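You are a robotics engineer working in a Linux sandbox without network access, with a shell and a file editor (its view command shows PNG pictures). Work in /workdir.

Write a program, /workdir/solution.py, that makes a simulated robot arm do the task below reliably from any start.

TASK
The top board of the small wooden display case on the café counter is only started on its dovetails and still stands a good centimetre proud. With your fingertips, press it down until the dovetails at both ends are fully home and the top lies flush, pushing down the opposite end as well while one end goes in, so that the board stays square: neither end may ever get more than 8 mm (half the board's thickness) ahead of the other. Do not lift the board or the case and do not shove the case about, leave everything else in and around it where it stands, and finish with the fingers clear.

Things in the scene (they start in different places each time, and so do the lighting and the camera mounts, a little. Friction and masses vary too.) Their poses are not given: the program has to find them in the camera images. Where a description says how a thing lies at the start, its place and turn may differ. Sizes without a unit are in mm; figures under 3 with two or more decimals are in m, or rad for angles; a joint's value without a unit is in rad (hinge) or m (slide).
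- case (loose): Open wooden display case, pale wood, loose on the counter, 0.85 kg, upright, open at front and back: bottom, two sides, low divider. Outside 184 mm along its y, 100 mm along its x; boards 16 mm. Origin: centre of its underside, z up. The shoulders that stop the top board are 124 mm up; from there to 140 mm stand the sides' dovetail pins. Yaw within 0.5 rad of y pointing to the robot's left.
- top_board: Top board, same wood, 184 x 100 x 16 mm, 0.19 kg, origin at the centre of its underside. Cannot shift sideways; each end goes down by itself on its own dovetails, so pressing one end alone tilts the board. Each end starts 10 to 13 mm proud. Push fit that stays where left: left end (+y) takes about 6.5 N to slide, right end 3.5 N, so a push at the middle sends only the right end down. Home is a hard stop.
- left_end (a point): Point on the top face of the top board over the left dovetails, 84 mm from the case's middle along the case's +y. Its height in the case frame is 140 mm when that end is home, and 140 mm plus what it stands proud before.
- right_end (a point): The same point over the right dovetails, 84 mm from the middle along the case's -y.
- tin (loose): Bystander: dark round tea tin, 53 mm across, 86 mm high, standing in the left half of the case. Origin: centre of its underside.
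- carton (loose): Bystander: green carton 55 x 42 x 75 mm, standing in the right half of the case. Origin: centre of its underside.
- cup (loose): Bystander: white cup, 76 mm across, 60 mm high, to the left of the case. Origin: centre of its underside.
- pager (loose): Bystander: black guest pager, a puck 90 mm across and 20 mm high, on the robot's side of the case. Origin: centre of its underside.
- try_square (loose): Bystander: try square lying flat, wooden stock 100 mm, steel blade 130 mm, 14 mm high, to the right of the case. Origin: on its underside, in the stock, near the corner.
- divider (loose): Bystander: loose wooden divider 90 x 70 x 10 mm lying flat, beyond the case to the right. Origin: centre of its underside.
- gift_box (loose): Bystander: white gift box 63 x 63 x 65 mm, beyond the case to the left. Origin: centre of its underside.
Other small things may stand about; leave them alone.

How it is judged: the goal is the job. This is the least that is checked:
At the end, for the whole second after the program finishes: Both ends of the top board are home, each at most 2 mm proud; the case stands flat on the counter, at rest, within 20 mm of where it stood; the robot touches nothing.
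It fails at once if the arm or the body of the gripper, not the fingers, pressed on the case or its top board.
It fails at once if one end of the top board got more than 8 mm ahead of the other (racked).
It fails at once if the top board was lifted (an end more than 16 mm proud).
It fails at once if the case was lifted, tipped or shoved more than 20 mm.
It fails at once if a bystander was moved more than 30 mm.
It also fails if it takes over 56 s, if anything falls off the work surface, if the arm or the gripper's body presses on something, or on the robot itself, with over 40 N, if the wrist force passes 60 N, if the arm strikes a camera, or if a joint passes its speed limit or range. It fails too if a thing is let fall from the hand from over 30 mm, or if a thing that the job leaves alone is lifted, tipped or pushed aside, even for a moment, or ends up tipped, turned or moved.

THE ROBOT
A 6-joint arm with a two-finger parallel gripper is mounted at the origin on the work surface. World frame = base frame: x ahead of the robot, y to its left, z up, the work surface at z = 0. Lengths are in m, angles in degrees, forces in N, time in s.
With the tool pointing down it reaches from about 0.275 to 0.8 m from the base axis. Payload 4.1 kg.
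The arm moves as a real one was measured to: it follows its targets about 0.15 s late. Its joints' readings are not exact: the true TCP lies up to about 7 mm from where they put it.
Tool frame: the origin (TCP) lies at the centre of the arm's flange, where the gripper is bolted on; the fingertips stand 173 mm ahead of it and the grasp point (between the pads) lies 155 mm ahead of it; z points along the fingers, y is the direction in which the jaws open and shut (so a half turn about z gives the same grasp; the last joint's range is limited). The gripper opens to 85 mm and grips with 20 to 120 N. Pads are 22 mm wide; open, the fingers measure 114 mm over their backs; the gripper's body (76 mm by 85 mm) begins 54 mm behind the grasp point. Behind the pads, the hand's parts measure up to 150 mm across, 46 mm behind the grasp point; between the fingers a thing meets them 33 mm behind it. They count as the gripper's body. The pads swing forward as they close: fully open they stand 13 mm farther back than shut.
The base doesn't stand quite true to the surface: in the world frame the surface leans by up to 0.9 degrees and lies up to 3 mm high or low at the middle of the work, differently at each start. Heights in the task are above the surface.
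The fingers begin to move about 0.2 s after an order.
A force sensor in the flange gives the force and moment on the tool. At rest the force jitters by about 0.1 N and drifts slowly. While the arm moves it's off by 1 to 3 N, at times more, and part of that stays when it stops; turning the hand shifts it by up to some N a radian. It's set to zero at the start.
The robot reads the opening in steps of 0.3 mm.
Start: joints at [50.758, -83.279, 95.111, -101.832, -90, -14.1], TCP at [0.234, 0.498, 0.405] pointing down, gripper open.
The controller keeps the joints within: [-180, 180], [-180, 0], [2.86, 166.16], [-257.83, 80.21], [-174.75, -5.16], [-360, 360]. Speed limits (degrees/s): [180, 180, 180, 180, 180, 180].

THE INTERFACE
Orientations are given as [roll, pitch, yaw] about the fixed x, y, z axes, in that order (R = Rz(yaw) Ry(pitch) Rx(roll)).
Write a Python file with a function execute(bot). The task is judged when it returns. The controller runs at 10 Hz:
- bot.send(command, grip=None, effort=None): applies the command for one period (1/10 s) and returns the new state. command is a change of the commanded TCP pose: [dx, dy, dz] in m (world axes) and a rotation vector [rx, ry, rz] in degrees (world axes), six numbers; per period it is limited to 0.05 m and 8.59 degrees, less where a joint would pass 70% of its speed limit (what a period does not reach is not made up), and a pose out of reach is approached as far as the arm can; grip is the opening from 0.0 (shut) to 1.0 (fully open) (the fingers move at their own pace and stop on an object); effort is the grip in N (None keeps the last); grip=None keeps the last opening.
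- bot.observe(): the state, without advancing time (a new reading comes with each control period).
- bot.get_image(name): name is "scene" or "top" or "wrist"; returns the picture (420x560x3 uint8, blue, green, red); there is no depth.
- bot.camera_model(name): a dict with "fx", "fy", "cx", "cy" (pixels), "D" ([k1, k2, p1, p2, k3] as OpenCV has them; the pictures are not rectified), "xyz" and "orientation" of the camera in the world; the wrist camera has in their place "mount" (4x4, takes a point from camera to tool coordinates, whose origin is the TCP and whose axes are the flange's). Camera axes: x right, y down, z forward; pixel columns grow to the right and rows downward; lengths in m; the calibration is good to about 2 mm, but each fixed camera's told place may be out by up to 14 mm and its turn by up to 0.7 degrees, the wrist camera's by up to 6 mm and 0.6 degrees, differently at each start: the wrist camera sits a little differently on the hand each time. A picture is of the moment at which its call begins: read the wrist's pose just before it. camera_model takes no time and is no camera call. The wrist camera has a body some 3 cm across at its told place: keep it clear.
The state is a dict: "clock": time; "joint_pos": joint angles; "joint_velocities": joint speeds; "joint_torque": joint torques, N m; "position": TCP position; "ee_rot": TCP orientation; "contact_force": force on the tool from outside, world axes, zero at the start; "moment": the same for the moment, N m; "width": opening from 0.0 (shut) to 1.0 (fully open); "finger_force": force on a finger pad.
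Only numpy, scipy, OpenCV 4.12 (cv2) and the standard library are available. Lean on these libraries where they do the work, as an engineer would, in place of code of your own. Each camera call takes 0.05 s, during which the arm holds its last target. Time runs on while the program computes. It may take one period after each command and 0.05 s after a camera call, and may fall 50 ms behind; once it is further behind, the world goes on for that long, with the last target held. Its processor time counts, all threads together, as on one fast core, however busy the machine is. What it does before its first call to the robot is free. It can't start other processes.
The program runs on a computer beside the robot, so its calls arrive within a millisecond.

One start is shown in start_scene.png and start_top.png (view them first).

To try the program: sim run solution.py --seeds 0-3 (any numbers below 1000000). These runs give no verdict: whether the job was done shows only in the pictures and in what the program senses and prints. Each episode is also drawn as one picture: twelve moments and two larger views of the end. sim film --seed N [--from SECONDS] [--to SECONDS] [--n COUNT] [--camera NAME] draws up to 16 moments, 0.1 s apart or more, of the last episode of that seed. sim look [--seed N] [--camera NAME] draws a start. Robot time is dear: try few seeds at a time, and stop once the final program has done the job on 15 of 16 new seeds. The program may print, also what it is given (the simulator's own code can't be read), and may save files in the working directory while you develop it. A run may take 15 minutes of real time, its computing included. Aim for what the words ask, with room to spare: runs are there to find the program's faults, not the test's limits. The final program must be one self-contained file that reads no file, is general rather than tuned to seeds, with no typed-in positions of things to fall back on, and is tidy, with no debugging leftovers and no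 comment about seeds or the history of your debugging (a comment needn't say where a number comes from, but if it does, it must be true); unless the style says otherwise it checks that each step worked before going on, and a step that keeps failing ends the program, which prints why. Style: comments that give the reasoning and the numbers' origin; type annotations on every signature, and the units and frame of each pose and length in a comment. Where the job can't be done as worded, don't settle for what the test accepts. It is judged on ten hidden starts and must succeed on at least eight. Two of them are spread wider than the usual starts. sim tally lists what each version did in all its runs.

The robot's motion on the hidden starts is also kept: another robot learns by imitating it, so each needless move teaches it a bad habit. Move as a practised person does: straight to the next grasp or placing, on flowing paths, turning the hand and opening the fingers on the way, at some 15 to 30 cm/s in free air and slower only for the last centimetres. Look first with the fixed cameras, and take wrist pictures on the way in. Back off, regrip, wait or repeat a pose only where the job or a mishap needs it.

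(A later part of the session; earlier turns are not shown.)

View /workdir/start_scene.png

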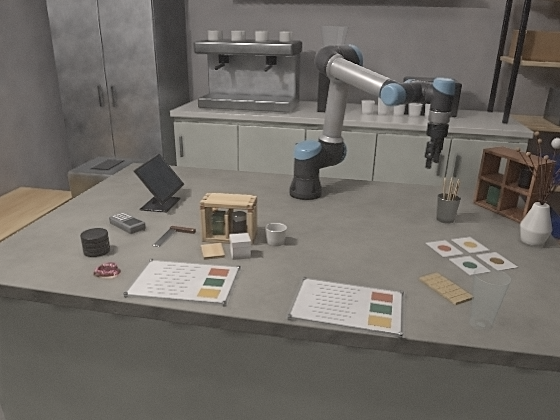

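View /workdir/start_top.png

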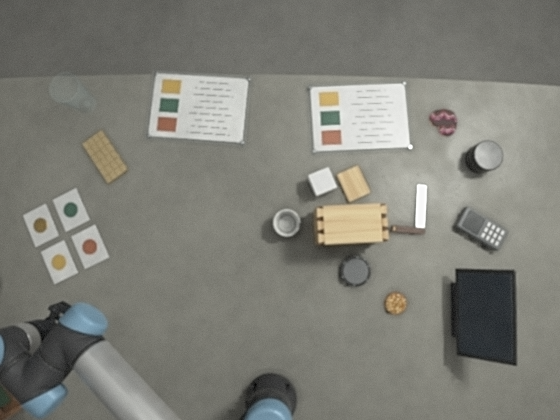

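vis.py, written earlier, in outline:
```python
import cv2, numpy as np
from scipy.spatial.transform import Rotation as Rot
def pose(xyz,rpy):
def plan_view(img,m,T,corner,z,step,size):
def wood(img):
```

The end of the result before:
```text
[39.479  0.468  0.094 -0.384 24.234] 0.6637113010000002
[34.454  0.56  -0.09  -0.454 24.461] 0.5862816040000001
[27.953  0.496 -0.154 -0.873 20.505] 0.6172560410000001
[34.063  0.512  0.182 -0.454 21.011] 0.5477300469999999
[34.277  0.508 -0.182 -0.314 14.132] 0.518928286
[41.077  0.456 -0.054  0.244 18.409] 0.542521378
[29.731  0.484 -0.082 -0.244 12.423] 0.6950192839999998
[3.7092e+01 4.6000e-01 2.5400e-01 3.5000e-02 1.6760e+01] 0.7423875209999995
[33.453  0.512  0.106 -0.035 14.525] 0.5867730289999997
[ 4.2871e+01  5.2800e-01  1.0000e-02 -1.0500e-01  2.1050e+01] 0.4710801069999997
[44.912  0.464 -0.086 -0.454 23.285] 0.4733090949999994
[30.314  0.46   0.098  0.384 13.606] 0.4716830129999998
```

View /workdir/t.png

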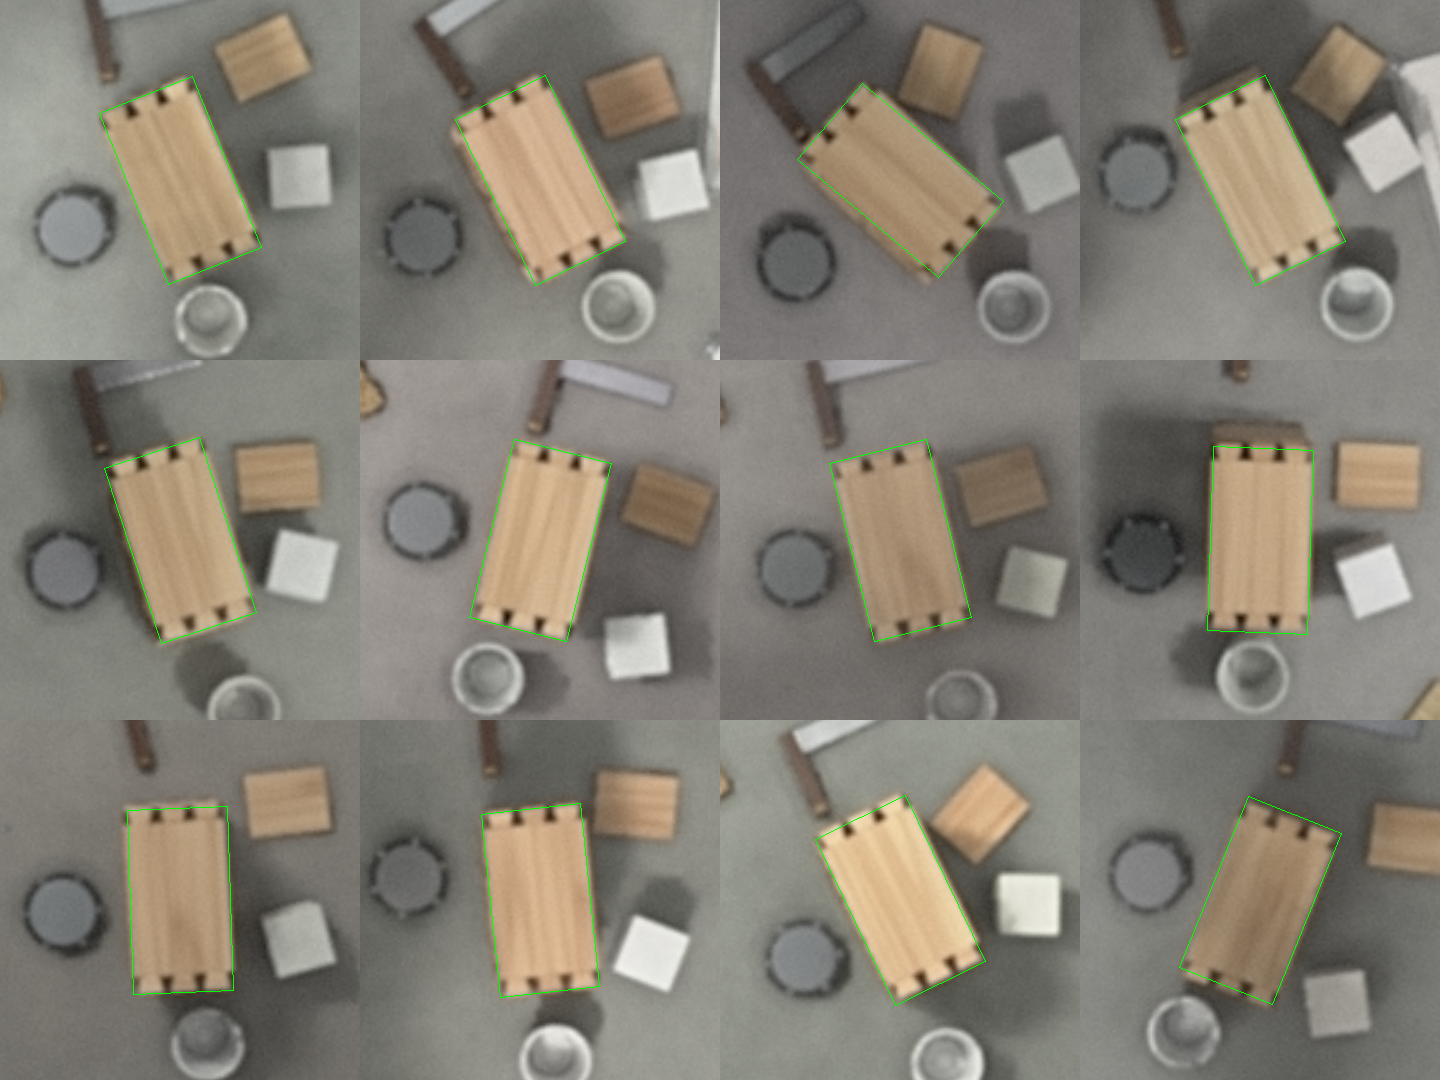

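```bash
cd /workdir; sed '/^if __name__/,$d' vis.py > exp.py; cat >> exp.py <<'E'
import pickle,time
def execute(bot):
    cv2.setNumThreads(1)
    _,x,y,yaw,_=coarse(bot.get_image('top'),bot.camera_model('top'))
    s=bot.observe(); p=np.array(s['position']); y0=s['ee_rot'][2]
    g=np.array([x-.010*np.sin(yaw),y+.010*np.cos(yaw),p[2]]); dy=np.degrees(yaw)-y0
    N=30; u=np.linspace(0,1,N+1); u=3*u**2-2*u**3; pics=[]; log=[]
    def snap():
        s=bot.observe(); pics.append((s,bot.get_image('wrist')))
    for i,k in enumerate(np.diff(u)):
        bot.send([*((g-p)*k),0,0,dy*k])
        if i in(21,24,27): snap()
    for i in range(4): bot.send([0]*6)
    snap()
    z=p[2]
    for i in range(7):
        s=bot.send([0,0,-.01,0,0,0]); z-=.01
        if i in (3,6): snap()
    for i in range(5): s=bot.send([0]*6)
    f0=s['contact_force']; m0=s['moment']; R=Rot.from_euler('z',yaw).as_matrix()
    for i in range(150):
        f=s['contact_force']-f0; m=(s['moment']-m0)@R
        print(f"{s['clock']:.1f} cmd {z*1e3:.2f} z {s['position'][2]*1e3:.2f}",np.round(f@R,1),np.round(m,2),round(s['width'],3),round(s['finger_force'],1),np.round(s['ee_rot'],2))
        if f[2]>28: break
        d=.001 if f[2]<3 else .0005 if f[2]<14 else .0002
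        s=bot.send([0,0,-d,0,0,0]); z-=d
    for i in range(6):
        s=bot.send([0]*6); f=s['contact_force']-f0; m=(s['moment']-m0)@R
        print(f"{s['clock']:.1f} cmd {z*1e3:.2f} z {s['position'][2]*1e3:.2f}",np.round(f@R,1),np.round(m,2),round(s['width'],3))
    snap()
    for i in range(8): bot.send([0,0,.01,0,0,0])
    for i in range(3): bot.send([0]*6)
    snap()
    pickle.dump((pics,bot.camera_model('wrist'),(x,y,yaw)),open(f'data/e{time.time_ns()}.pkl','wb'))
E
sim run exp.py --seeds 1; python3 -c "
import pickle,glob,cv2,numpy as np
p=pickle.load(open(sorted(glob.glob('data/e*'))[-1],'rb'))[0]; I=[a[1] for a in p]+[p[0][1]*0]
cv2.imwrite('w.png',np.vstack([np.hstack(I[i:i+3]) for i in (0,3,6)]))"; ls pics
```

View /workdir/w.png

```text
seed 1: ran (13.34 s, 0.19 s of it while the program computed)
  peaks (forces smoothed over 0.04 s; joint_speed as a share of its limit): {'wrist_N': 36.58, 'joint_speed': 0.16}
  printed:
    5.1 cmd 334.70 z 334.72 [0. 0. 0.] [0. 0. 0.] 0.999 0.0 [180.   0. -22.]
    5.2 cmd 333.70 z 334.63 [-0.4  0.3 -0.1] [ 0.01  0.02 -0.01] 0.999 0.0 [-180.   -0.  -22.]
    5.3 cmd 332.70 z 334.02 [-0.4  0.2 -0.1] [-0.01  0.02 -0.01] 0.999 0.0 [-180.   -0.  -22.]
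    5.4 cmd 331.70 z 333.13 [-0.2 -0.2  0.1] [ 0.    0.01 -0.03] 0.999 0.0 [180.  -0. -22.]
    5.5 cmd 330.70 z 332.16 [ 0.1  0.4 -0.1] [ 0.01  0.02 -0.  ] 0.999 0.0 [-180.   -0.  -22.]
    5.6 cmd 329.70 z 331.16 [-0.7  0.  -0.6] [-0.    0.01 -0.03] 0.999 0.0 [180.   0. -22.]
    5.7 cmd 328.70 z 330.17 [-0.9  0.1 -0.2] [ 0.    0.02 -0.02] 0.999 0.0 [180.  -0. -22.]
    5.8 cmd 327.70 z 329.17 [-0.3 -0.1 -0.4] [ 0.    0.02 -0.02] 0.999 0.0 [180.  -0. -22.]
    5.9 cmd 326.70 z 328.17 [-1.1  0.2 -0.4] [-0.01  0.02 -0.01] 0.999 0.0 [180.  -0. -22.]
    6.0 cmd 325.70 z 327.16 [-0.6 -0.1 -0.4] [ 0.01  0.03 -0.02] 0.999 0.0 [180.   0. -22.]
    6.1 cmd 324.70 z 326.17 [-0.9  0.2 -0.8] [ 0.01  0.04 -0.01] 0.999 0.0 [180.  -0. -22.]
    6.2 cmd 323.70 z 325.18 [-1.1  0.2 -0.4] [ 0.    0.03 -0.02] 0.999 0.0 [-180.   -0.  -22.]
    6.3 cmd 322.70 z 324.16 [-1.6  0.1 -1. ] [ 0.01  0.03 -0.02] 0.999 0.0 [180.   0. -22.]
    6.4 cmd 321.70 z 323.17 [-0.9  0.5 -0.7] [ 0.02  0.03 -0.02] 0.999 0.0 [180.  -0. -22.]
    6.5 cmd 320.70 z 322.16 [-0.4  0.6 -0.8] [ 0.01  0.02 -0.  ] 0.999 0.0 [180.   0. -22.]
    6.6 cmd 319.70 z 321.17 [-0.1  0.6 -0.5] [0.02 0.02 0.01] 0.999 0.0 [-180.   -0.  -22.]
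    6.7 cmd 318.70 z 320.17 [-0.3  0.2 -0.3] [ 0.01  0.03 -0.  ] 0.999 0.0 [-180.   -0.  -22.]
    6.8 cmd 317.70 z 319.17 [-0.6  0.8 -1. ] [ 0.01  0.04 -0.  ] 0.999 0.0 [180.  -0. -22.]
    6.9 cmd 316.70 z 318.17 [-0.1  1.  -0.5] [ 0.01  0.02 -0.  ] 0.999 0.0 [180.  -0. -22.]
    7.0 cmd 315.70 z 317.17 [ 0.3  0.6 -0.8] [ 0.01  0.03 -0.01] 0.999 0.0 [180.  -0. -22.]
    7.1 cmd 314.70 z 316.17 [-0.4  0.1 -0.4] [ 0.01  0.03 -0.01] 0.999 0.0 [-180.   -0.  -22.]
    7.2 cmd 313.70 z 315.17 [-0.4 -0.2 -0.9] [-0.    0.02 -0.01] 0.999 0.0 [180.   0. -22.]
    7.3 cmd 312.70 z 314.17 [-0.8  0.1 -0.3] [ 0.    0.02 -0.02] 0.999 0.0 [-180.   -0.  -22.]
    7.4 cmd 311.70 z 313.16 [-1.1 -0.2 -0.5] [-0.01  0.04 -0.03] 0.999 0.0 [180.   0. -22.]
    7.5 cmd 310.70 z 312.17 [-1.2 -0.  -0.4] [ 0.01  0.04 -0.02] 0.999 0.0 [180.  -0. -22.]
    7.6 cmd 309.70 z 311.35 [-2.3 -1.   4. ] [-0.43  0.55 -0.09] 0.999 2.2 [ 1.8e+02 -2.0e-02 -2.2e+01]
    7.7 cmd 309.20 z 310.55 [-3.7 -1.9  8.3] [-0.53  1.03 -0.11] 0.999 4.1 [-1.800e+02 -3.000e-02 -2.201e+01]
    7.8 cmd 308.70 z 309.90 [-4.2 -1.3  8. ] [-0.45  1.04 -0.1 ] 0.999 4.1 [-1.7999e+02 -4.0000e-02 -2.2000e+01]
    7.9 cmd 308.20 z 309.35 [-3.6 -1.6  8. ] [-0.37  1.04 -0.1 ] 0.999 4.1 [-1.7999e+02 -4.0000e-02 -2.2000e+01]
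    8.0 cmd 307.70 z 308.84 [-3.7 -1.6  8.1] [-0.35  1.05 -0.11] 0.999 4.1 [-1.7999e+02 -4.0000e-02 -2.2000e+01]
    8.1 cmd 307.20 z 308.34 [-3.8 -0.8  8.4] [-0.29  1.06 -0.11] 0.999 4.1 [-1.7999e+02 -4.0000e-02 -2.2000e+01]
    8.2 cmd 306.70 z 307.85 [-4.3 -0.6  8. ] [-0.23  1.07 -0.1 ] 0.999 4.1 [-1.7998e+02 -4.0000e-02 -2.2000e+01]
    8.3 cmd 306.20 z 307.35 [-3.8 -0.9  8. ] [-0.21  1.09 -0.11] 0.999 4.1 [-1.7998e+02 -4.0000e-02 -2.2000e+01]
    8.4 cmd 305.70 z 306.85 [-4.7 -0.6  7.7] [-0.16  1.1  -0.11] 0.999 4.1 [-1.7998e+02 -4.0000e-02 -2.2000e+01]
    8.5 cmd 305.20 z 306.35 [-4.7 -0.5  7.8] [-0.13  1.11 -0.12] 0.999 4.1 [-1.7998e+02 -4.0000e-02 -2.2000e+01]
    8.6 cmd 304.70 z 305.85 [-4.9 -0.5  8. ] [-0.08  1.12 -0.14] 0.999 4.1 [-1.7998e+02 -4.0000e-02 -2.2000e+01]
    8.7 cmd 304.20 z 305.35 [-4.6 -0.3  7.8] [-0.06  1.14 -0.13] 0.999 4.1 [-1.7997e+02 -4.0000e-02 -2.2000e+01]
    8.8 cmd 303.70 z 304.85 [-4.8 -0.2  8.2] [-0.03  1.14 -0.13] 0.999 4.1 [-1.7997e+02 -4.0000e-02 -2.2000e+01]
    8.9 cmd 303.20 z 304.34 [-5.1 -0.3  7.9] [-0.01  1.16 -0.14] 0.999 4.1 [-1.7997e+02 -3.0000e-02 -2.2000e+01]
    9.0 cmd 302.70 z 303.85 [-4.8 -0.   7.4] [ 0.01  1.18 -0.13] 0.999 4.1 [-1.7997e+02 -3.0000e-02 -2.2000e+01]
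    9.1 cmd 302.20 z 303.34 [-4.6 -0.1  8. ] [ 0.    1.18 -0.16] 0.999 4.1 [-1.7997e+02 -3.0000e-02 -2.2000e+01]
    9.2 cmd 301.70 z 302.84 [-4.7  0.2  8. ] [ 0.04  1.19 -0.13] 0.999 4.1 [-1.7997e+02 -3.0000e-02 -2.2000e+01]
    9.3 cmd 301.20 z 302.34 [-5.1  0.2  7.9] [ 0.04  1.2  -0.12] 0.999 4.1 [-1.7997e+02 -3.0000e-02 -2.2000e+01]
    9.4 cmd 300.70 z 301.83 [-5.   0.1  7.8] [ 0.06  1.23 -0.15] 0.999 4.1 [-1.7997e+02 -3.0000e-02 -2.2000e+01]
    9.5 cmd 300.20 z 301.35 [-5.7  0.8 10. ] [-0.12  1.43 -0.18] 0.999 5.2 [-1.7997e+02 -3.0000e-02 -2.2000e+01]
    9.6 cmd 299.70 z 301.06 [-7.5  0.9 14.6] [-0.51  1.9  -0.33] 0.999 7.4 [-1.7997e+02 -6.0000e-02 -2.2000e+01]
    9.7 cmd 299.50 z 300.67 [-7.6  1.4 15.2] [-0.41  1.92 -0.34] 0.999 7.4 [-1.7997e+02 -6.0000e-02 -2.2000e+01]
    9.8 cmd 299.30 z 300.49 [-9.9  0.8 19.3] [-0.73  2.39 -0.41] 0.999 9.6 [-1.7997e+02 -8.0000e-02 -2.2000e+01]
    9.9 cmd 299.10 z 300.41 [-11.4   0.4  21.9] [-0.93  2.74 -0.47] 0.999 11.0 [-1.7997e+02 -1.0000e-01 -2.2000e+01]
    10.0 cmd 298.90 z 300.34 [-12.2  -0.1  24.6] [-1.13  3.05 -0.54] 0.999 12.4 [-1.7997e+02 -1.1000e-01 -2.2000e+01]
    10.1 cmd 298.70 z 300.27 [-13.3  -0.4  27.4] [-1.31  3.34 -0.58] 0.999 13.7 [-1.7997e+02 -1.3000e-01 -2.2000e+01]
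    10.2 cmd 298.50 z 300.20 [-14.4  -0.5  30. ] [-1.52  3.67 -0.63] 0.999 15.0 [-1.7997e+02 -1.4000e-01 -2.2000e+01]
    10.3 cmd 298.50 z 300.15 [-15.3  -0.7  32. ] [-1.66  3.92 -0.67] 0.999
    10.4 cmd 298.50 z 300.13 [-15.5  -0.8  32.9] [-1.71  3.98 -0.7 ] 0.999
    10.5 cmd 298.50 z 300.12 [-15.8  -0.9  32.9] [-1.72  4.01 -0.69] 0.999
    10.6 cmd 298.50 z 300.12 [-15.7  -1.   33. ] [-1.74  4.   -0.7 ] 0.999
    10.7 cmd 298.50 z 300.12 [-15.6  -0.8  33. ] [-1.74  3.99 -0.7 ] 0.999
    10.8 cmd 298.50 z 300.12 [-15.7  -1.   32.9] [-1.74  4.01 -0.69] 0.999
seed 1 drawn, picture: /workdir/pics/film_13_1.png
1 run
film_13_1.png
```

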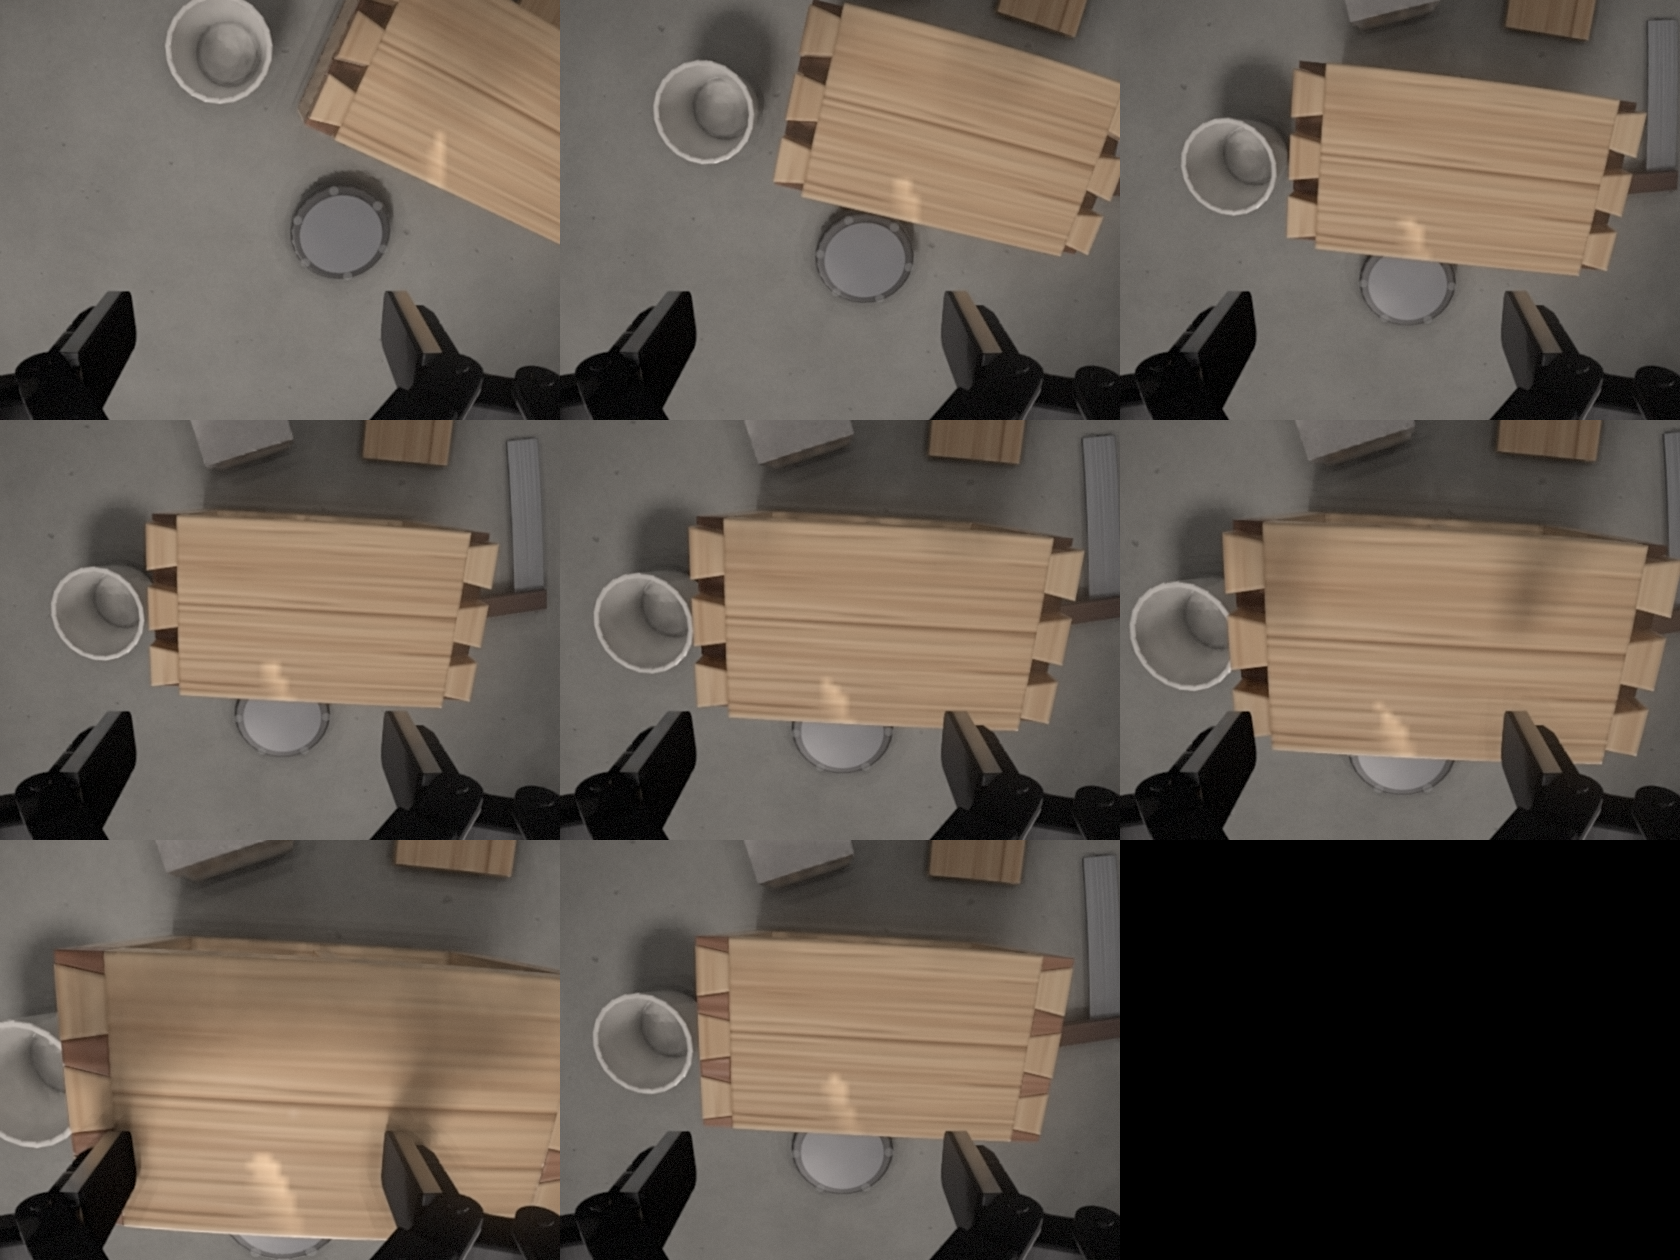

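```bash
cd /workdir; cat > v2.py <<'E'
from vis import *
import pickle,glob
p,m,(x,y,yaw)=pickle.load(open(sorted(glob.glob('data/e*'))[-1],'rb'))
out=[]
for i in (2,4):
    s,img=p[i]; T=pose(s['position'],s['ee_rot'])@m['mount']
    B=pose([x,y,0],[0,0,-24.3])
    v=plan_view(img,m,np.linalg.inv(B)@T,(-.08,-.125),.1515,.00025,(640,1000))
    for k in range(0,1000,40): cv2.line(v,(0,k),(8,k),(0,255,0)); cv2.line(v,(k,0),(k,8),(0,255,0))
    out.append(v)
out.append(cv2.cvtColor(np.clip(wood(v)*3,0,255).astype(np.uint8),cv2.COLOR_GRAY2BGR))
cv2.imwrite('w.png',np.hstack(out))
E
python3 v2.py
```

View /workdir/w.png

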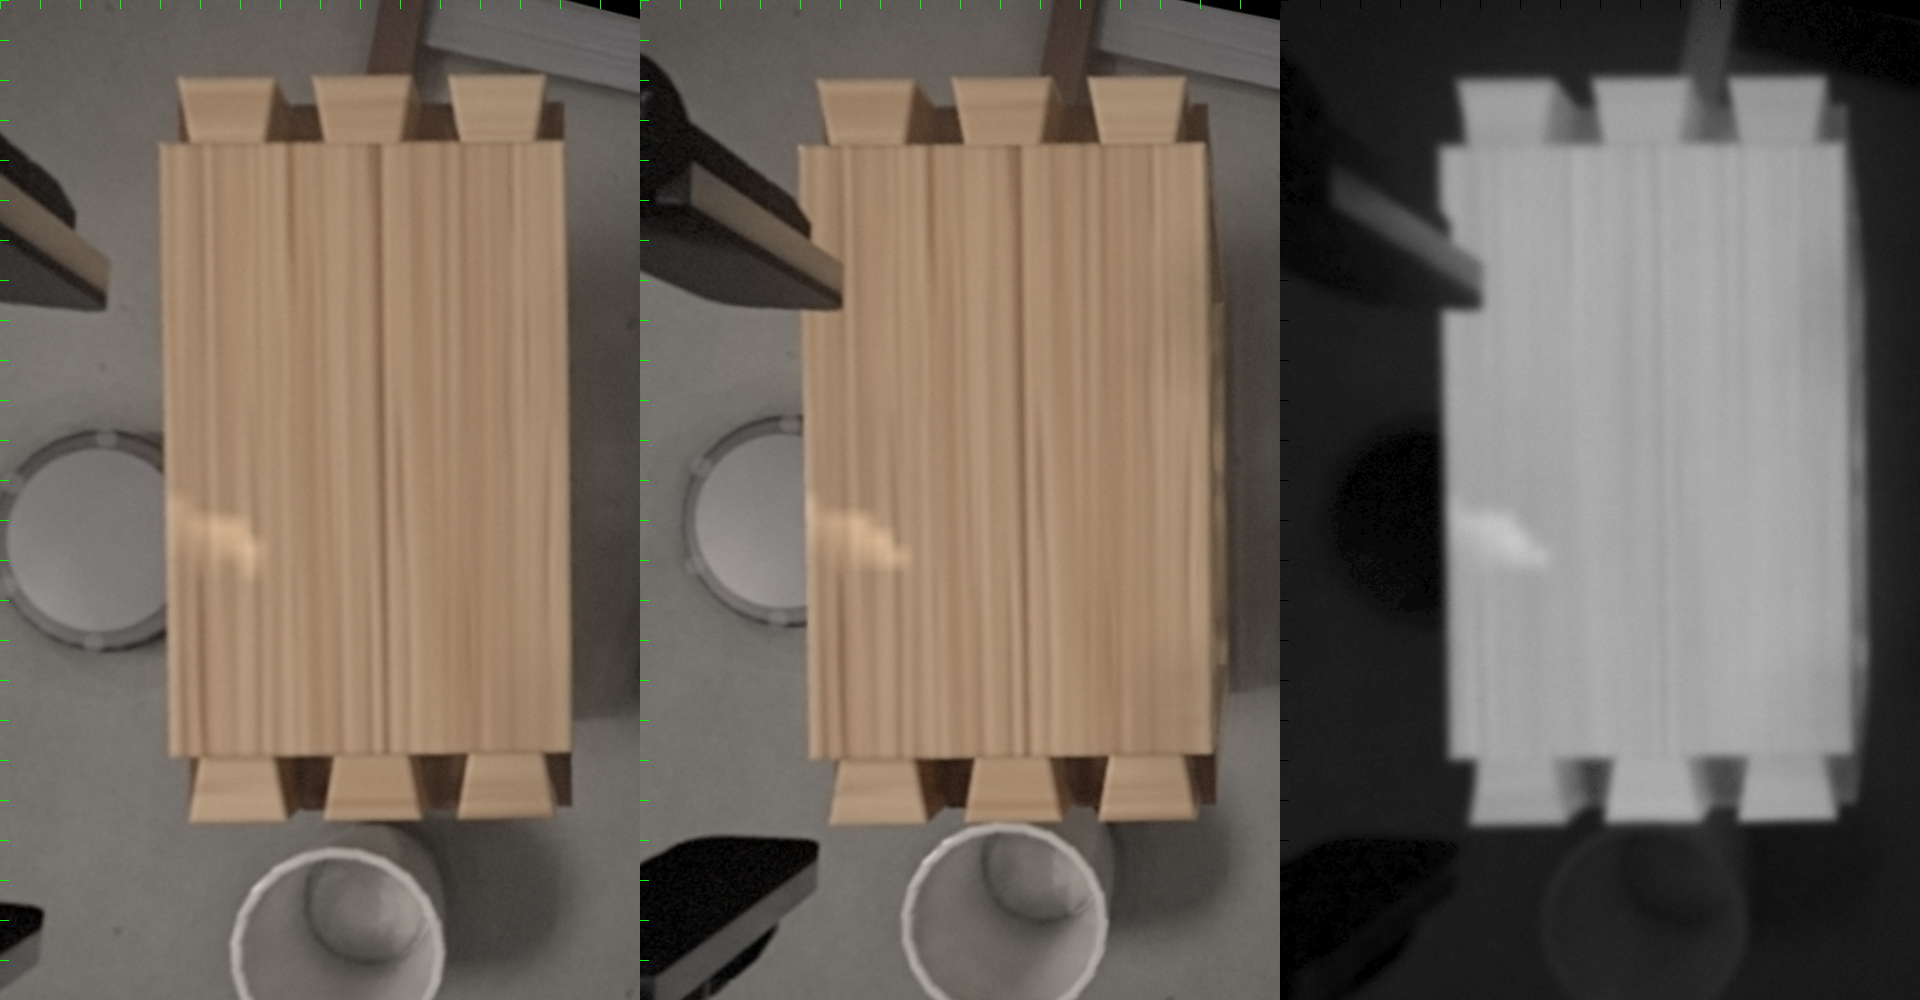

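```bash
cd /workdir; cat > solution.py <<'E'
"""Press the top board of the display case home on its dovetails.

The open hand straddles the point where the two ends' resistances balance, one
fingertip towards each end. Held level, the fingertips take both ends down
together, so the board cannot rack. When the first end stops, the hand rocks
onto the other fingertip until that end too bears more than its fit can hold.

Units: m, N, s and rad, unless a name or comment says otherwise.
Frames: "world" is the robot's base frame. "Board" has its origin in the middle
of the board's top face, y towards the left end and z up.
"""
from dataclasses import dataclass
from typing import Any

import cv2
import numpy as np
from scipy.interpolate import CubicHermiteSpline
from scipy.spatial.transform import Rotation

PERIOD = 0.1  # s, one control period
UP = np.array([0.0, 0.0, 1.0])  # world

# The board, from the task's description.
BOARD_WIDTH = 0.100  # m, along board x
BOARD_LENGTH = 0.184  # m, along board y
THICKNESS = 0.016  # m; also the length of the tails
TOP_HEIGHT = 0.1515  # m above the counter: 140 mm plus 10 to 13 mm proud
END_Y = 0.084  # m, board y of the left dovetails; the right ones are at -END_Y
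# Its three tails at each end, measured in a rectified wrist picture (m, board x).
TAIL_PITCH, TAIL_ROOT, TAIL_TIP = 0.0335, 0.019, 0.024

# The hand.
TIP_REACH = 0.160  # m along tool z to the open fingertips: 173 mm less 13 mm
# The ends take 6.5 N and 3.5 N, which balance at board y = +25 mm. With the hand
# at +12 mm the fingertips (46 mm either side) straddle that point widely, and the
# left one stays some 14 mm short of the pins, which begin at 76 mm.
HAND_Y = 0.012  # m, board y

# Looking.
REACH = (0.275, 0.8)  # m from the base axis, with the tool pointing down
MIN_MATCH = 0.85  # correlation of the picture with the board's outline
MAX_STRETCH = 0.12  # share by which the fitted outline may differ in size
LOOK_TRIES = 3

# Moving in free air.
CRUISE = 0.29  # m/s, peak
TURN_RATE = np.radians(70.0)  # rad/s, peak; the controller allows 85.9 degrees/s
LOOK_HEIGHT = 0.085  # m, fingertips over the board: all of it is in the wrist's view
HOVER = 0.012  # m over the board; twice the wrist camera's stated 6 mm error
CLEAR = 0.080  # m by which the hand rises at the end

# Pressing. The stop is at least 9 mm below the first touch. At TOUCH_SPEED the arm
# runs on for at most 6.3 mm (one period plus its 0.15 s lag) once it has touched.
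TOUCH_SPEED = 0.025  # m/s
SEARCH_DEPTH = 0.030  # m below the hover height at which to give up feeling for it
SLIDE_SPEED = 0.012  # m/s
FREE_TRAVEL = 0.008  # m below the first touch that may be commanded at SLIDE_SPEED
MIN_TRAVEL = 0.007  # m; a board that stops sooner is stuck, not home
MAX_TRAVEL = 0.020  # m; more than the board can go
# An end that bears twice its sliding force or more must be on its hard stop.
HOME_LOAD = np.array([13.0, 9.0])  # N, left and right
PRESS_FORCE = 27.0  # N, enough for either HOME_LOAD; the wrist's limit is 60 N
ABORT_FORCE = 45.0  # N
PRESS_GAIN = 2.0e-5  # m/N per period; arm and case together measured some 20 N/mm
# Flexing under load, the arm drags its fingertips sideways with about half the
# pressing force, nearly enough to tip the case. The hand yields to cancel that.
SIDE_GAIN = 3.0e-5  # m/N per period
ROCK_RATE = np.radians(1.2)  # rad/s
MAX_ROCK = np.radians(2.5)  # rad; the counter leans by up to 0.9 degrees
PRESS_TIMEOUT = 10.0  # s
MOMENT_LEVER = 0.160


class StepFailed(Exception):
    """A step did not work; the message says why."""


@dataclass
class Board:
    """Where the top board is."""

    centre: np.ndarray  # m, world, the middle of its top face
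    yaw: float  # rad about world z; 0 has the left end towards world +y

    def frame(self) -> np.ndarray:
        """4x4 that takes board points to the world (m)."""
        return transform(self.centre, [0.0, 0.0, np.degrees(self.yaw)])

    def hand_pose(self, height: float) -> np.ndarray:
        """TCP [x, y, z, yaw] (m, rad, world), fingertips `height` m over the board."""
        tcp = self.frame() @ [0.0, HAND_Y, height + TIP_REACH, 1.0]
        return np.append(tcp[:3], self.yaw)


def transform(xyz: Any, rpy_degrees: Any) -> np.ndarray:
    """4x4 pose from a position (m) and roll, pitch, yaw (degrees)."""
    pose = np.eye(4)
    pose[:3, :3] = Rotation.from_euler("xyz", rpy_degrees, degrees=True).as_matrix()
    pose[:3, 3] = xyz
    return pose


# ------------------------------------------------------------------ seeing


class Picture:
    """One camera picture, reduced to how much each pixel looks like pale wood."""

    def __init__(self, bot: Any, name: str) -> None:
        self.model = bot.camera_model(name)
        if "mount" in self.model:
            state = bot.observe()
            tool = transform(state["position"], state["ee_rot"])
            self.pose = tool @ self.model["mount"]  # camera to world, m
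        else:
            self.pose = transform(self.model["xyz"], self.model["orientation"])
        blue, green, red = cv2.split(bot.get_image(name).astype(np.float32))
        # Wood has red > green > blue; grey, white, green and pure red score about 0.
        self.wood = np.maximum(np.minimum(red - blue, 3 * (green - blue)), 0)

    def plan(self, frame: np.ndarray, size: tuple[int, int], step: float) -> np.ndarray:
        """The xy plane of `frame` (4x4, to the world) as a map centred on its origin.

        Columns run along x and rows along y, `step` m apart; `size` is (columns,
        rows). What the camera does not see is NaN.
        """
        m = self.model
        lens = np.array([[m["fx"], 0, m["cx"]], [0, m["fy"], m["cy"]], [0, 0, 1]])
        x0, y0 = -step * (np.array(size) - 1) / 2  # m in `frame`, the first pixel
        to_frame = np.array([[step, 0, x0], [0, step, y0], [0, 0, 0], [0, 0, 1]])
        to_ray = (np.linalg.inv(self.pose) @ frame @ to_frame)[:3]
        u, v = cv2.initUndistortRectifyMap(
            lens, m["D"], np.linalg.inv(to_ray), np.eye(3), size, cv2.CV_32FC1)
        return cv2.remap(self.wood, u, v, cv2.INTER_LINEAR, borderValue=np.nan)


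def outline(size: tuple[int, int], step: float, yaw: float = 0.0) -> np.ndarray:
    """Map (as Picture.plan; `step` in m) of the board's top face, turned by `yaw` rad."""
    u, v = np.meshgrid(*[(np.arange(n) - (n - 1) / 2) * step for n in size])
    x = np.abs(u * np.cos(yaw) + v * np.sin(yaw))  # m, board frame
    y = np.abs(v * np.cos(yaw) - u * np.sin(yaw))
    shoulder = BOARD_LENGTH / 2 - THICKNESS
    tail_width = np.interp(y, [shoulder, BOARD_LENGTH / 2], [TAIL_ROOT, TAIL_TIP])
    # Distances outside the plain middle and outside the tails give soft edges.
    middle = np.maximum(x - BOARD_WIDTH / 2, y - shoulder)
    tails = np.maximum(np.minimum(x, np.abs(x - TAIL_PITCH)) - tail_width / 2,
                       y - BOARD_LENGTH / 2)
    return np.clip(0.5 - np.minimum(middle, tails) / step, 0, 1).astype(np.float32)


def search_counter(picture: Picture) -> Board:
    """The place and turn within the arm's reach that best match the board's outline."""
    step, size, window = 0.006, (141, 221), (41, 41)  # m per pixel; pixels
    middle = np.array([0.5, 0.0, TOP_HEIGHT])  # m, world, the middle of the map
    plan = np.nan_to_num(picture.plan(transform(middle, [0, 0, 0]), size, step))
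    offsets = [(np.arange(n - w + 1) - (n - w) / 2) * step for n, w in zip(size, window)]
    x, y = np.meshgrid(middle[0] + offsets[0], middle[1] + offsets[1])  # m, world
    reachable = (np.hypot(x, y) > REACH[0]) & (np.hypot(x, y) < REACH[1])
    yaws = np.radians(np.arange(-72, 73, 8))
    scores = np.array([
        cv2.matchTemplate(plan, outline(window, step, yaw), cv2.TM_CCOEFF) * reachable
        for yaw in yaws])
    turn, row, column = np.unravel_index(scores.argmax(), scores.shape)
    return Board(np.array([x[row, column], y[row, column], TOP_HEIGHT]), yaws[turn])


def fit_outline(picture: Picture, guess: Board, ranged: bool) -> Board | None:
    """Fit the outline within 50 mm of `guess`; None if the board is not there.

    With `ranged`, the board's apparent length also gives its height, which is only
    worth having from close by.
    """
    step, size, window = 0.0015, (149, 205), (83, 139)  # m per pixel; pixels
    plan = picture.plan(guess.frame(), size, step)
    seen = np.isfinite(plan).astype(np.uint8)
    plan = np.nan_to_num(plan)
    template = outline(window, step)
    corner = cv2.minMaxLoc(cv2.matchTemplate(plan, template, cv2.TM_CCOEFF))[3]
    warp = np.float32([[1, 0, corner[0]], [0, 1, corner[1]]])
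    criteria = (cv2.TERM_CRITERIA_COUNT | cv2.TERM_CRITERIA_EPS, 30, 1e-4)
    try:
        match, warp = cv2.findTransformECC(
            template, plan, warp, cv2.MOTION_AFFINE, criteria, seen, 5)
    except cv2.error:  # raised when the fit does not converge
        return None
    stretch = np.linalg.norm(warp[:, :2], axis=0)  # across and along the board
    if match < MIN_MATCH or np.abs(stretch - 1).max() > MAX_STRETCH:
        return None
    pixel = warp @ np.append((np.array(window) - 1) / 2, 1.0)
    shift = (pixel - (np.array(size) - 1) / 2) * step  # m, frame of the guess
    centre = (guess.frame() @ [*shift, 0.0, 1.0])[:3]
    if ranged:
        camera = picture.pose[:3, 3]
        centre = camera + (centre - camera) / stretch[1]
    return Board(centre, guess.yaw + np.arctan2(-warp[0, 1], warp[1, 1]))


def find_from_above(bot: Any) -> Board:
    """The board as the top camera sees it, good to a couple of centimetres."""
    for _ in range(LOOK_TRIES):
        picture = Picture(bot, "top")
        board = fit_outline(picture, search_counter(picture), ranged=False)
        if board is not None:
            return board
    raise StepFailed("the top camera does not show the top board")


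# ------------------------------------------------------------------ moving


class Hand:
    """The downward-pointing hand, with its commanded pose and velocity."""

    def __init__(self, bot: Any) -> None:
        self.bot = bot
        state = bot.observe()
        # TCP [x, y, z, yaw] in m and rad, world; the velocity is the same per second.
        self.pose = np.append(state["position"], np.radians(state["ee_rot"][2]))
        self.velocity = np.zeros(4)

    def step(self, shift: np.ndarray, turn: np.ndarray) -> dict:
        """One period: shift the TCP (m) and turn it (rotation vector, rad), world axes."""
        self.pose = self.pose + np.append(shift, turn[2])
        return self.bot.send([*shift, *np.degrees(turn)], grip=1.0)

    def glide(self, goal: np.ndarray, velocity: np.ndarray, least_time: float) -> None:
        """Go smoothly to `goal`, arriving with `velocity` (both as self.pose has them)."""
        way = goal - self.pose
        # A cubic from rest to rest peaks at 1.5 times its mean speed.
        duration = max(least_time, 1.5 * np.linalg.norm(way[:3]) / CRUISE,
                       1.5 * abs(way[3]) / TURN_RATE)
        times = PERIOD * np.arange(round(duration / PERIOD) + 1)
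        path = CubicHermiteSpline(times[[0, -1]], [self.pose, goal], [self.velocity, velocity])
        for change in np.diff(path(times), axis=0):
            self.step(change[:3], change[3] * UP)
        self.velocity = velocity


def approach(hand: Hand, rough: Board) -> Board:
    """Swing over the board and down to HOVER, correcting the aim with the wrist camera."""
    # The picture is taken in the bend of the path, 15 mm short of the board's place.
    look = rough.hand_pose(LOOK_HEIGHT)
    heading = np.append((look - hand.pose)[:2], [0.0, 0.0])
    heading /= np.linalg.norm(heading)
    down = np.append(-UP, 0.0)
    hand.glide(look - 0.015 * heading, 0.06 * heading + 0.05 * down, 1.0)
    for attempt in range(LOOK_TRIES):
        if attempt:  # a wider view, from standstill
            hand.glide(rough.hand_pose(LOOK_HEIGHT + 0.03 * attempt), np.zeros(4), 0.8)
        board = fit_outline(Picture(hand.bot, "wrist"), rough, ranged=True)
        if board is not None:
            hand.glide(board.hand_pose(HOVER), TOUCH_SPEED * down, 0.8)
            return board
    raise StepFailed("the wrist camera does not show the top board")


# ------------------------------------------------------------------ pressing


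def wrench(state: dict) -> np.ndarray:
    """Force (N) and moment (N m) on the tool as read, world axes, in two rows."""
    return np.array([state["contact_force"], state["moment"]])


def touch(hand: Hand) -> tuple[float, np.ndarray]:
    """Descend until a fingertip meets the board.

    Returns the TCP's height then (m, world; at or just below the first touch) and
    the sensor's reading just before it, which is its zero for the press.
    """
    state = hand.bot.observe()
    free = [wrench(state)]
    for _ in range(round(SEARCH_DEPTH / TOUCH_SPEED / PERIOD)):
        state = hand.step(-TOUCH_SPEED * PERIOD * UP, np.zeros(3))
        zero = np.median(free[-3:], axis=0)
        # The pads read nothing in free air; the wrist is up to 3 N off when moving.
        if state["finger_force"] > 0.5 or (wrench(state) - zero)[0, 2] > 5.0:
            return state["position"][2], zero
        free.append(wrench(state))
    raise StepFailed("the fingertips found no board where the cameras saw it")


def end_loads(force: np.ndarray, moment: np.ndarray, across: np.ndarray) -> np.ndarray:
    """The press's share on the left and right dovetails (N), by the lever rule.

    `force` and `moment` act on the tool, `across` is the board's x axis; all world.
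    """
    about_tips = (moment + np.cross(MOMENT_LEVER * UP, force)) @ across
    about_middle = about_tips + HAND_Y * force[2]
    return force[2] / 2 + np.array([1.0, -1.0]) * about_middle / (2 * END_Y)


def press(hand: Hand, board: Board) -> None:
    """Push the board down level until both ends stand on their stops."""
    touch_z, zero = touch(hand)
    across = board.frame()[:3, 0]
    home = np.array([False, False])  # left, right
    rock = 0.0  # rad about board x; positive lowers the right fingertip
    state = hand.bot.observe()
    for _ in range(round(PRESS_TIMEOUT / PERIOD)):
        force, moment = wrench(state) - zero
        loads = end_loads(force, moment, across)
        travel = touch_z - state["position"][2]
        if travel > MIN_TRAVEL:
            home |= loads > HOME_LOAD
        if home.all():
            print(f"Both ends are home: the board went down {travel * 1e3:.1f} mm.")
            return
        if np.linalg.norm(force) > ABORT_FORCE or travel > MAX_TRAVEL:
            break

        descent = PRESS_GAIN * (PRESS_FORCE - force[2])
        if force[2] < PRESS_FORCE / 2:  # still sliding
            room = hand.pose[2] - (touch_z - FREE_TRAVEL)
            descent = max(descent, min(SLIDE_SPEED * PERIOD, room))
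        # With one end home, rock about the middle of the fingertips towards the other.
        turn = ROCK_RATE * PERIOD * (int(home[0]) - int(home[1]))
        turn = np.clip(turn, -MAX_ROCK - rock, MAX_ROCK - rock)
        rock += turn
        shift = np.array([SIDE_GAIN * force[0], SIDE_GAIN * force[1], -descent])
        state = hand.step(shift + np.cross(turn * across, TIP_REACH * UP), turn * across)
    raise StepFailed(f"the board did not seat: down {travel * 1e3:.1f} mm, with "
                     f"{loads[0]:.0f} N on the left end and {loads[1]:.0f} N on the right")


def withdraw(hand: Hand) -> None:
    """Lift the fingers straight off the board."""
    hand.velocity = np.zeros(4)
    hand.glide(hand.pose + np.append(CLEAR * UP, 0.0), np.zeros(4), 0.8)
    if hand.bot.observe()["finger_force"] > 0.5:
        raise StepFailed("the fingers still touch something after lifting")


def execute(bot: Any) -> None:
    """Find the board, press it home and lift the fingers clear."""
    cv2.setNumThreads(1)  # processor time counts, and small maps gain nothing from threads
    hand = Hand(bot)
    try:
        board = approach(hand, find_from_above(bot))
        try:
            press(hand, board)
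        finally:
            withdraw(hand)
    except StepFailed as reason:
        print(f"Stopped: {reason}.")
E
cat > off.py <<'E'
import solution as S, pickle,glob,time,cv2,numpy as np
cv2.setNumThreads(1)
ecc=cv2.findTransformECC
def e(*a):
    r=ecc(*a); print('  ecc %.3f'%r[0],np.linalg.norm(r[1][:,:2],axis=0).round(3),end=' '); return r
cv2.findTransformECC=e
class B:
    def __init__(s,img,m,st=None): s.i,s.m,s.s=img,m,st
    def camera_model(s,n): return s.m
    def get_image(s,n): return s.i
    def observe(s): return s.s
for f in sorted(glob.glob('data/g*.pkl')):
    d=pickle.load(open(f,'rb')); t=time.process_time(); P=S.Picture(B(d['top'],d['top_m']),'top'); g=S.search_counter(P); b=S.fit_outline(P,g,False); print(g.centre.round(3),round(g.yaw,2),b,round(time.process_time()-t,3))
    # runner-up with the board painted out
    px=cv2.projectPoints(g.centre[None],cv2.Rodrigues(P.pose[:3,:3].T)[0],-P.pose[:3,:3].T@P.pose[:3,3],np.array([[426,0,281],[0,426,214],[0,0,1.]]),P.model['D'])[0].ravel()
    mt=cv2.matchTemplate; mx=[]
    def m2(*a): r=mt(*a); mx.append(r.max()); return r
    cv2.matchTemplate=m2; S.search_counter(P); a=max(mx); mx.clear()
    cv2.circle(P.wood,px.astype(int),45,0,-1); g=S.search_counter(P); print('     runner-up %.2f'%(max(mx)/a),g.centre.round(2),end=''); cv2.matchTemplate=mt; print(S.fit_outline(P,g,False))
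p,m,(x,y,yaw)=pickle.load(open(sorted(glob.glob('data/e*'))[0],'rb'))
for s,img in p[:6]:
  for dx,dy,dw in((0,0,0),(.03,-.03,-.12)):
    t=time.process_time(); print(S.fit_outline(S.Picture(B(img,m,s),'wrist'),S.Board(np.array([x+dx,y+dy,.1515]),yaw+dw),True),round(time.process_time()-t,3))
E
python3 off.py
```

```text
  ecc 0.952 [1.001 1.   ] [0.47  0.096 0.152] -0.42 Board(centre=array([0.46734305, 0.09282971, 0.1515    ]), yaw=np.float64(-0.41502817788540136)) 0.154
     runner-up 0.62 [0.64 0.47 0.15]  ecc 0.908 [0.66  0.767] None
  ecc 0.945 [1.076 1.016] [ 0.56  -0.09   0.152] -0.56 Board(centre=array([ 0.55869974, -0.09076216,  0.1515    ]), yaw=np.float64(-0.4895718960514507)) 0.045
     runner-up 0.59 [0.67 0.44 0.15]  ecc 0.910 [0.665 0.778] None
  ecc 0.935 [1.09  1.012] [ 0.494 -0.15   0.152] -0.84 Board(centre=array([ 0.49394987, -0.15187322,  0.1515    ]), yaw=np.float64(-0.8158997567073765)) 0.058
     runner-up 0.49 [0.66 0.46 0.15]  ecc 0.907 [0.661 0.771] None
  ecc 0.947 [0.992 1.017] [0.512 0.18  0.152] -0.42 Board(centre=array([0.51135557, 0.18054261, 0.1515    ]), yaw=np.float64(-0.4660584921800227)) 0.047
     runner-up 0.59 [0.66 0.46 0.15]  ecc 0.912 [0.658 0.766] None
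  ecc 0.946 [1.023 1.019] [ 0.506 -0.186  0.152] -0.28 Board(centre=array([ 0.50832575, -0.18228786,  0.1515    ]), yaw=np.float64(-0.28811512265606926)) 0.04
     runner-up 0.36 [ 0.29 -0.28  0.15]  ecc 0.486 [0.707 1.011] None
  ecc 0.953 [0.995 0.996] [ 0.458 -0.054  0.152] 0.28 Board(centre=array([ 0.45727137, -0.05475972,  0.1515    ]), yaw=np.float64(0.22640836082651422)) 0.051
     runner-up 0.39 [0.66 0.46 0.15]  ecc 0.907 [0.653 0.76 ] None
  ecc 0.952 [1.007 1.008] [ 0.482 -0.084  0.152] -0.28 Board(centre=array([ 0.48496933, -0.08030787,  0.1515    ]), yaw=np.float64(-0.22534737952306078)) 0.048
     runner-up 0.44 [0.66 0.46 0.15]  ecc 0.906 [0.662 0.777] None
  ecc 0.949 [1.003 1.025] [0.458 0.252 0.152] 0.0 Board(centre=array([0.45966908, 0.24877295, 0.1515    ]), yaw=np.float64(0.02640625461935997)) 0.051
     runner-up 0.54 [0.66 0.46 0.15]  ecc 0.912 [0.67  0.776] None
  ecc 0.951 [1.006 1.018] [0.512 0.108 0.152] 0.0 Board(centre=array([0.50991344, 0.10286591, 0.1515    ]), yaw=np.float64(-0.06289476156234741)) 0.05
     runner-up 0.48 [0.67 0.44 0.15]  ecc 0.910 [0.667 0.779] None
  ecc 0.950 [1.021 1.008] [0.53  0.012 0.152] -0.14 Board(centre=array([0.5285366 , 0.00974787, 0.1515    ]), yaw=np.float64(-0.09910606701053284)) 0.046
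     runner-up 0.57 [0.67 0.44 0.15]  ecc 0.910 [0.658 0.764] None
  ecc 0.943 [1.025 1.013] [ 0.464 -0.09   0.152] -0.42 Board(centre=array([ 0.46257814, -0.08952738,  0.1515    ]), yaw=np.float64(-0.45622863199940633)) 0.061
     runner-up 0.50 [0.66 0.46 0.15]  ecc 0.909 [0.658 0.769] None
  ecc 0.938 [1.007 1.026] [0.458 0.102 0.152] 0.42 Board(centre=array([0.45915098, 0.10127485, 0.1515    ]), yaw=np.float64(0.3592634047233195)) 0.046
     runner-up 0.62 [0.66 0.46 0.15]  ecc 0.909 [0.665 0.775] None
  ecc 0.942 [1.016 1.709] None 0.125
  ecc 0.943 [1.007 1.68 ] None 0.104
  ecc 0.982 [1.007 1.018] Board(centre=array([0.47250776, 0.07700695, 0.15535158]), yaw=np.float64(-0.4358746066631082)) 0.036
  ecc 0.982 [1.007 1.018] Board(centre=array([0.4725011 , 0.07700278, 0.15539076]), yaw=np.float64(-0.43568290218126804)) 0.037
  ecc 0.983 [1.009 1.013] Board(centre=array([0.47398845, 0.07752076, 0.15426713]), yaw=np.float64(-0.4388543657900098)) 0.037
  ecc 0.983 [1.009 1.013] Board(centre=array([0.47398782, 0.07752084, 0.15428044]), yaw=np.float64(-0.43897703483116657)) 0.038
  ecc 0.979 [1.022 1.012] Board(centre=array([0.47511484, 0.07741541, 0.15422558]), yaw=np.float64(-0.44029317721140415)) 0.033
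  ecc 0.979 [1.022 1.012] Board(centre=array([0.47511431, 0.07740947, 0.15422859]), yaw=np.float64(-0.44031255140316516)) 0.039
  ecc 0.972 [1.021 1.013] Board(centre=array([0.47514448, 0.07735226, 0.15405355]), yaw=np.float64(-0.43929220660936863)) 0.034
  ecc 0.972 [1.021 1.013] Board(centre=array([0.47514479, 0.07734757, 0.15404796]), yaw=np.float64(-0.4393184055329564)) 0.039
  ecc 0.931 [1.028 1.016] Board(centre=array([0.47525451, 0.07677618, 0.15413741]), yaw=np.float64(-0.43985604419720203)) 0.042
  ecc 0.931 [1.028 1.016] Board(centre=array([0.47526525, 0.07682699, 0.15410273]), yaw=np.float64(-0.4398181606770757)) 0.043
```

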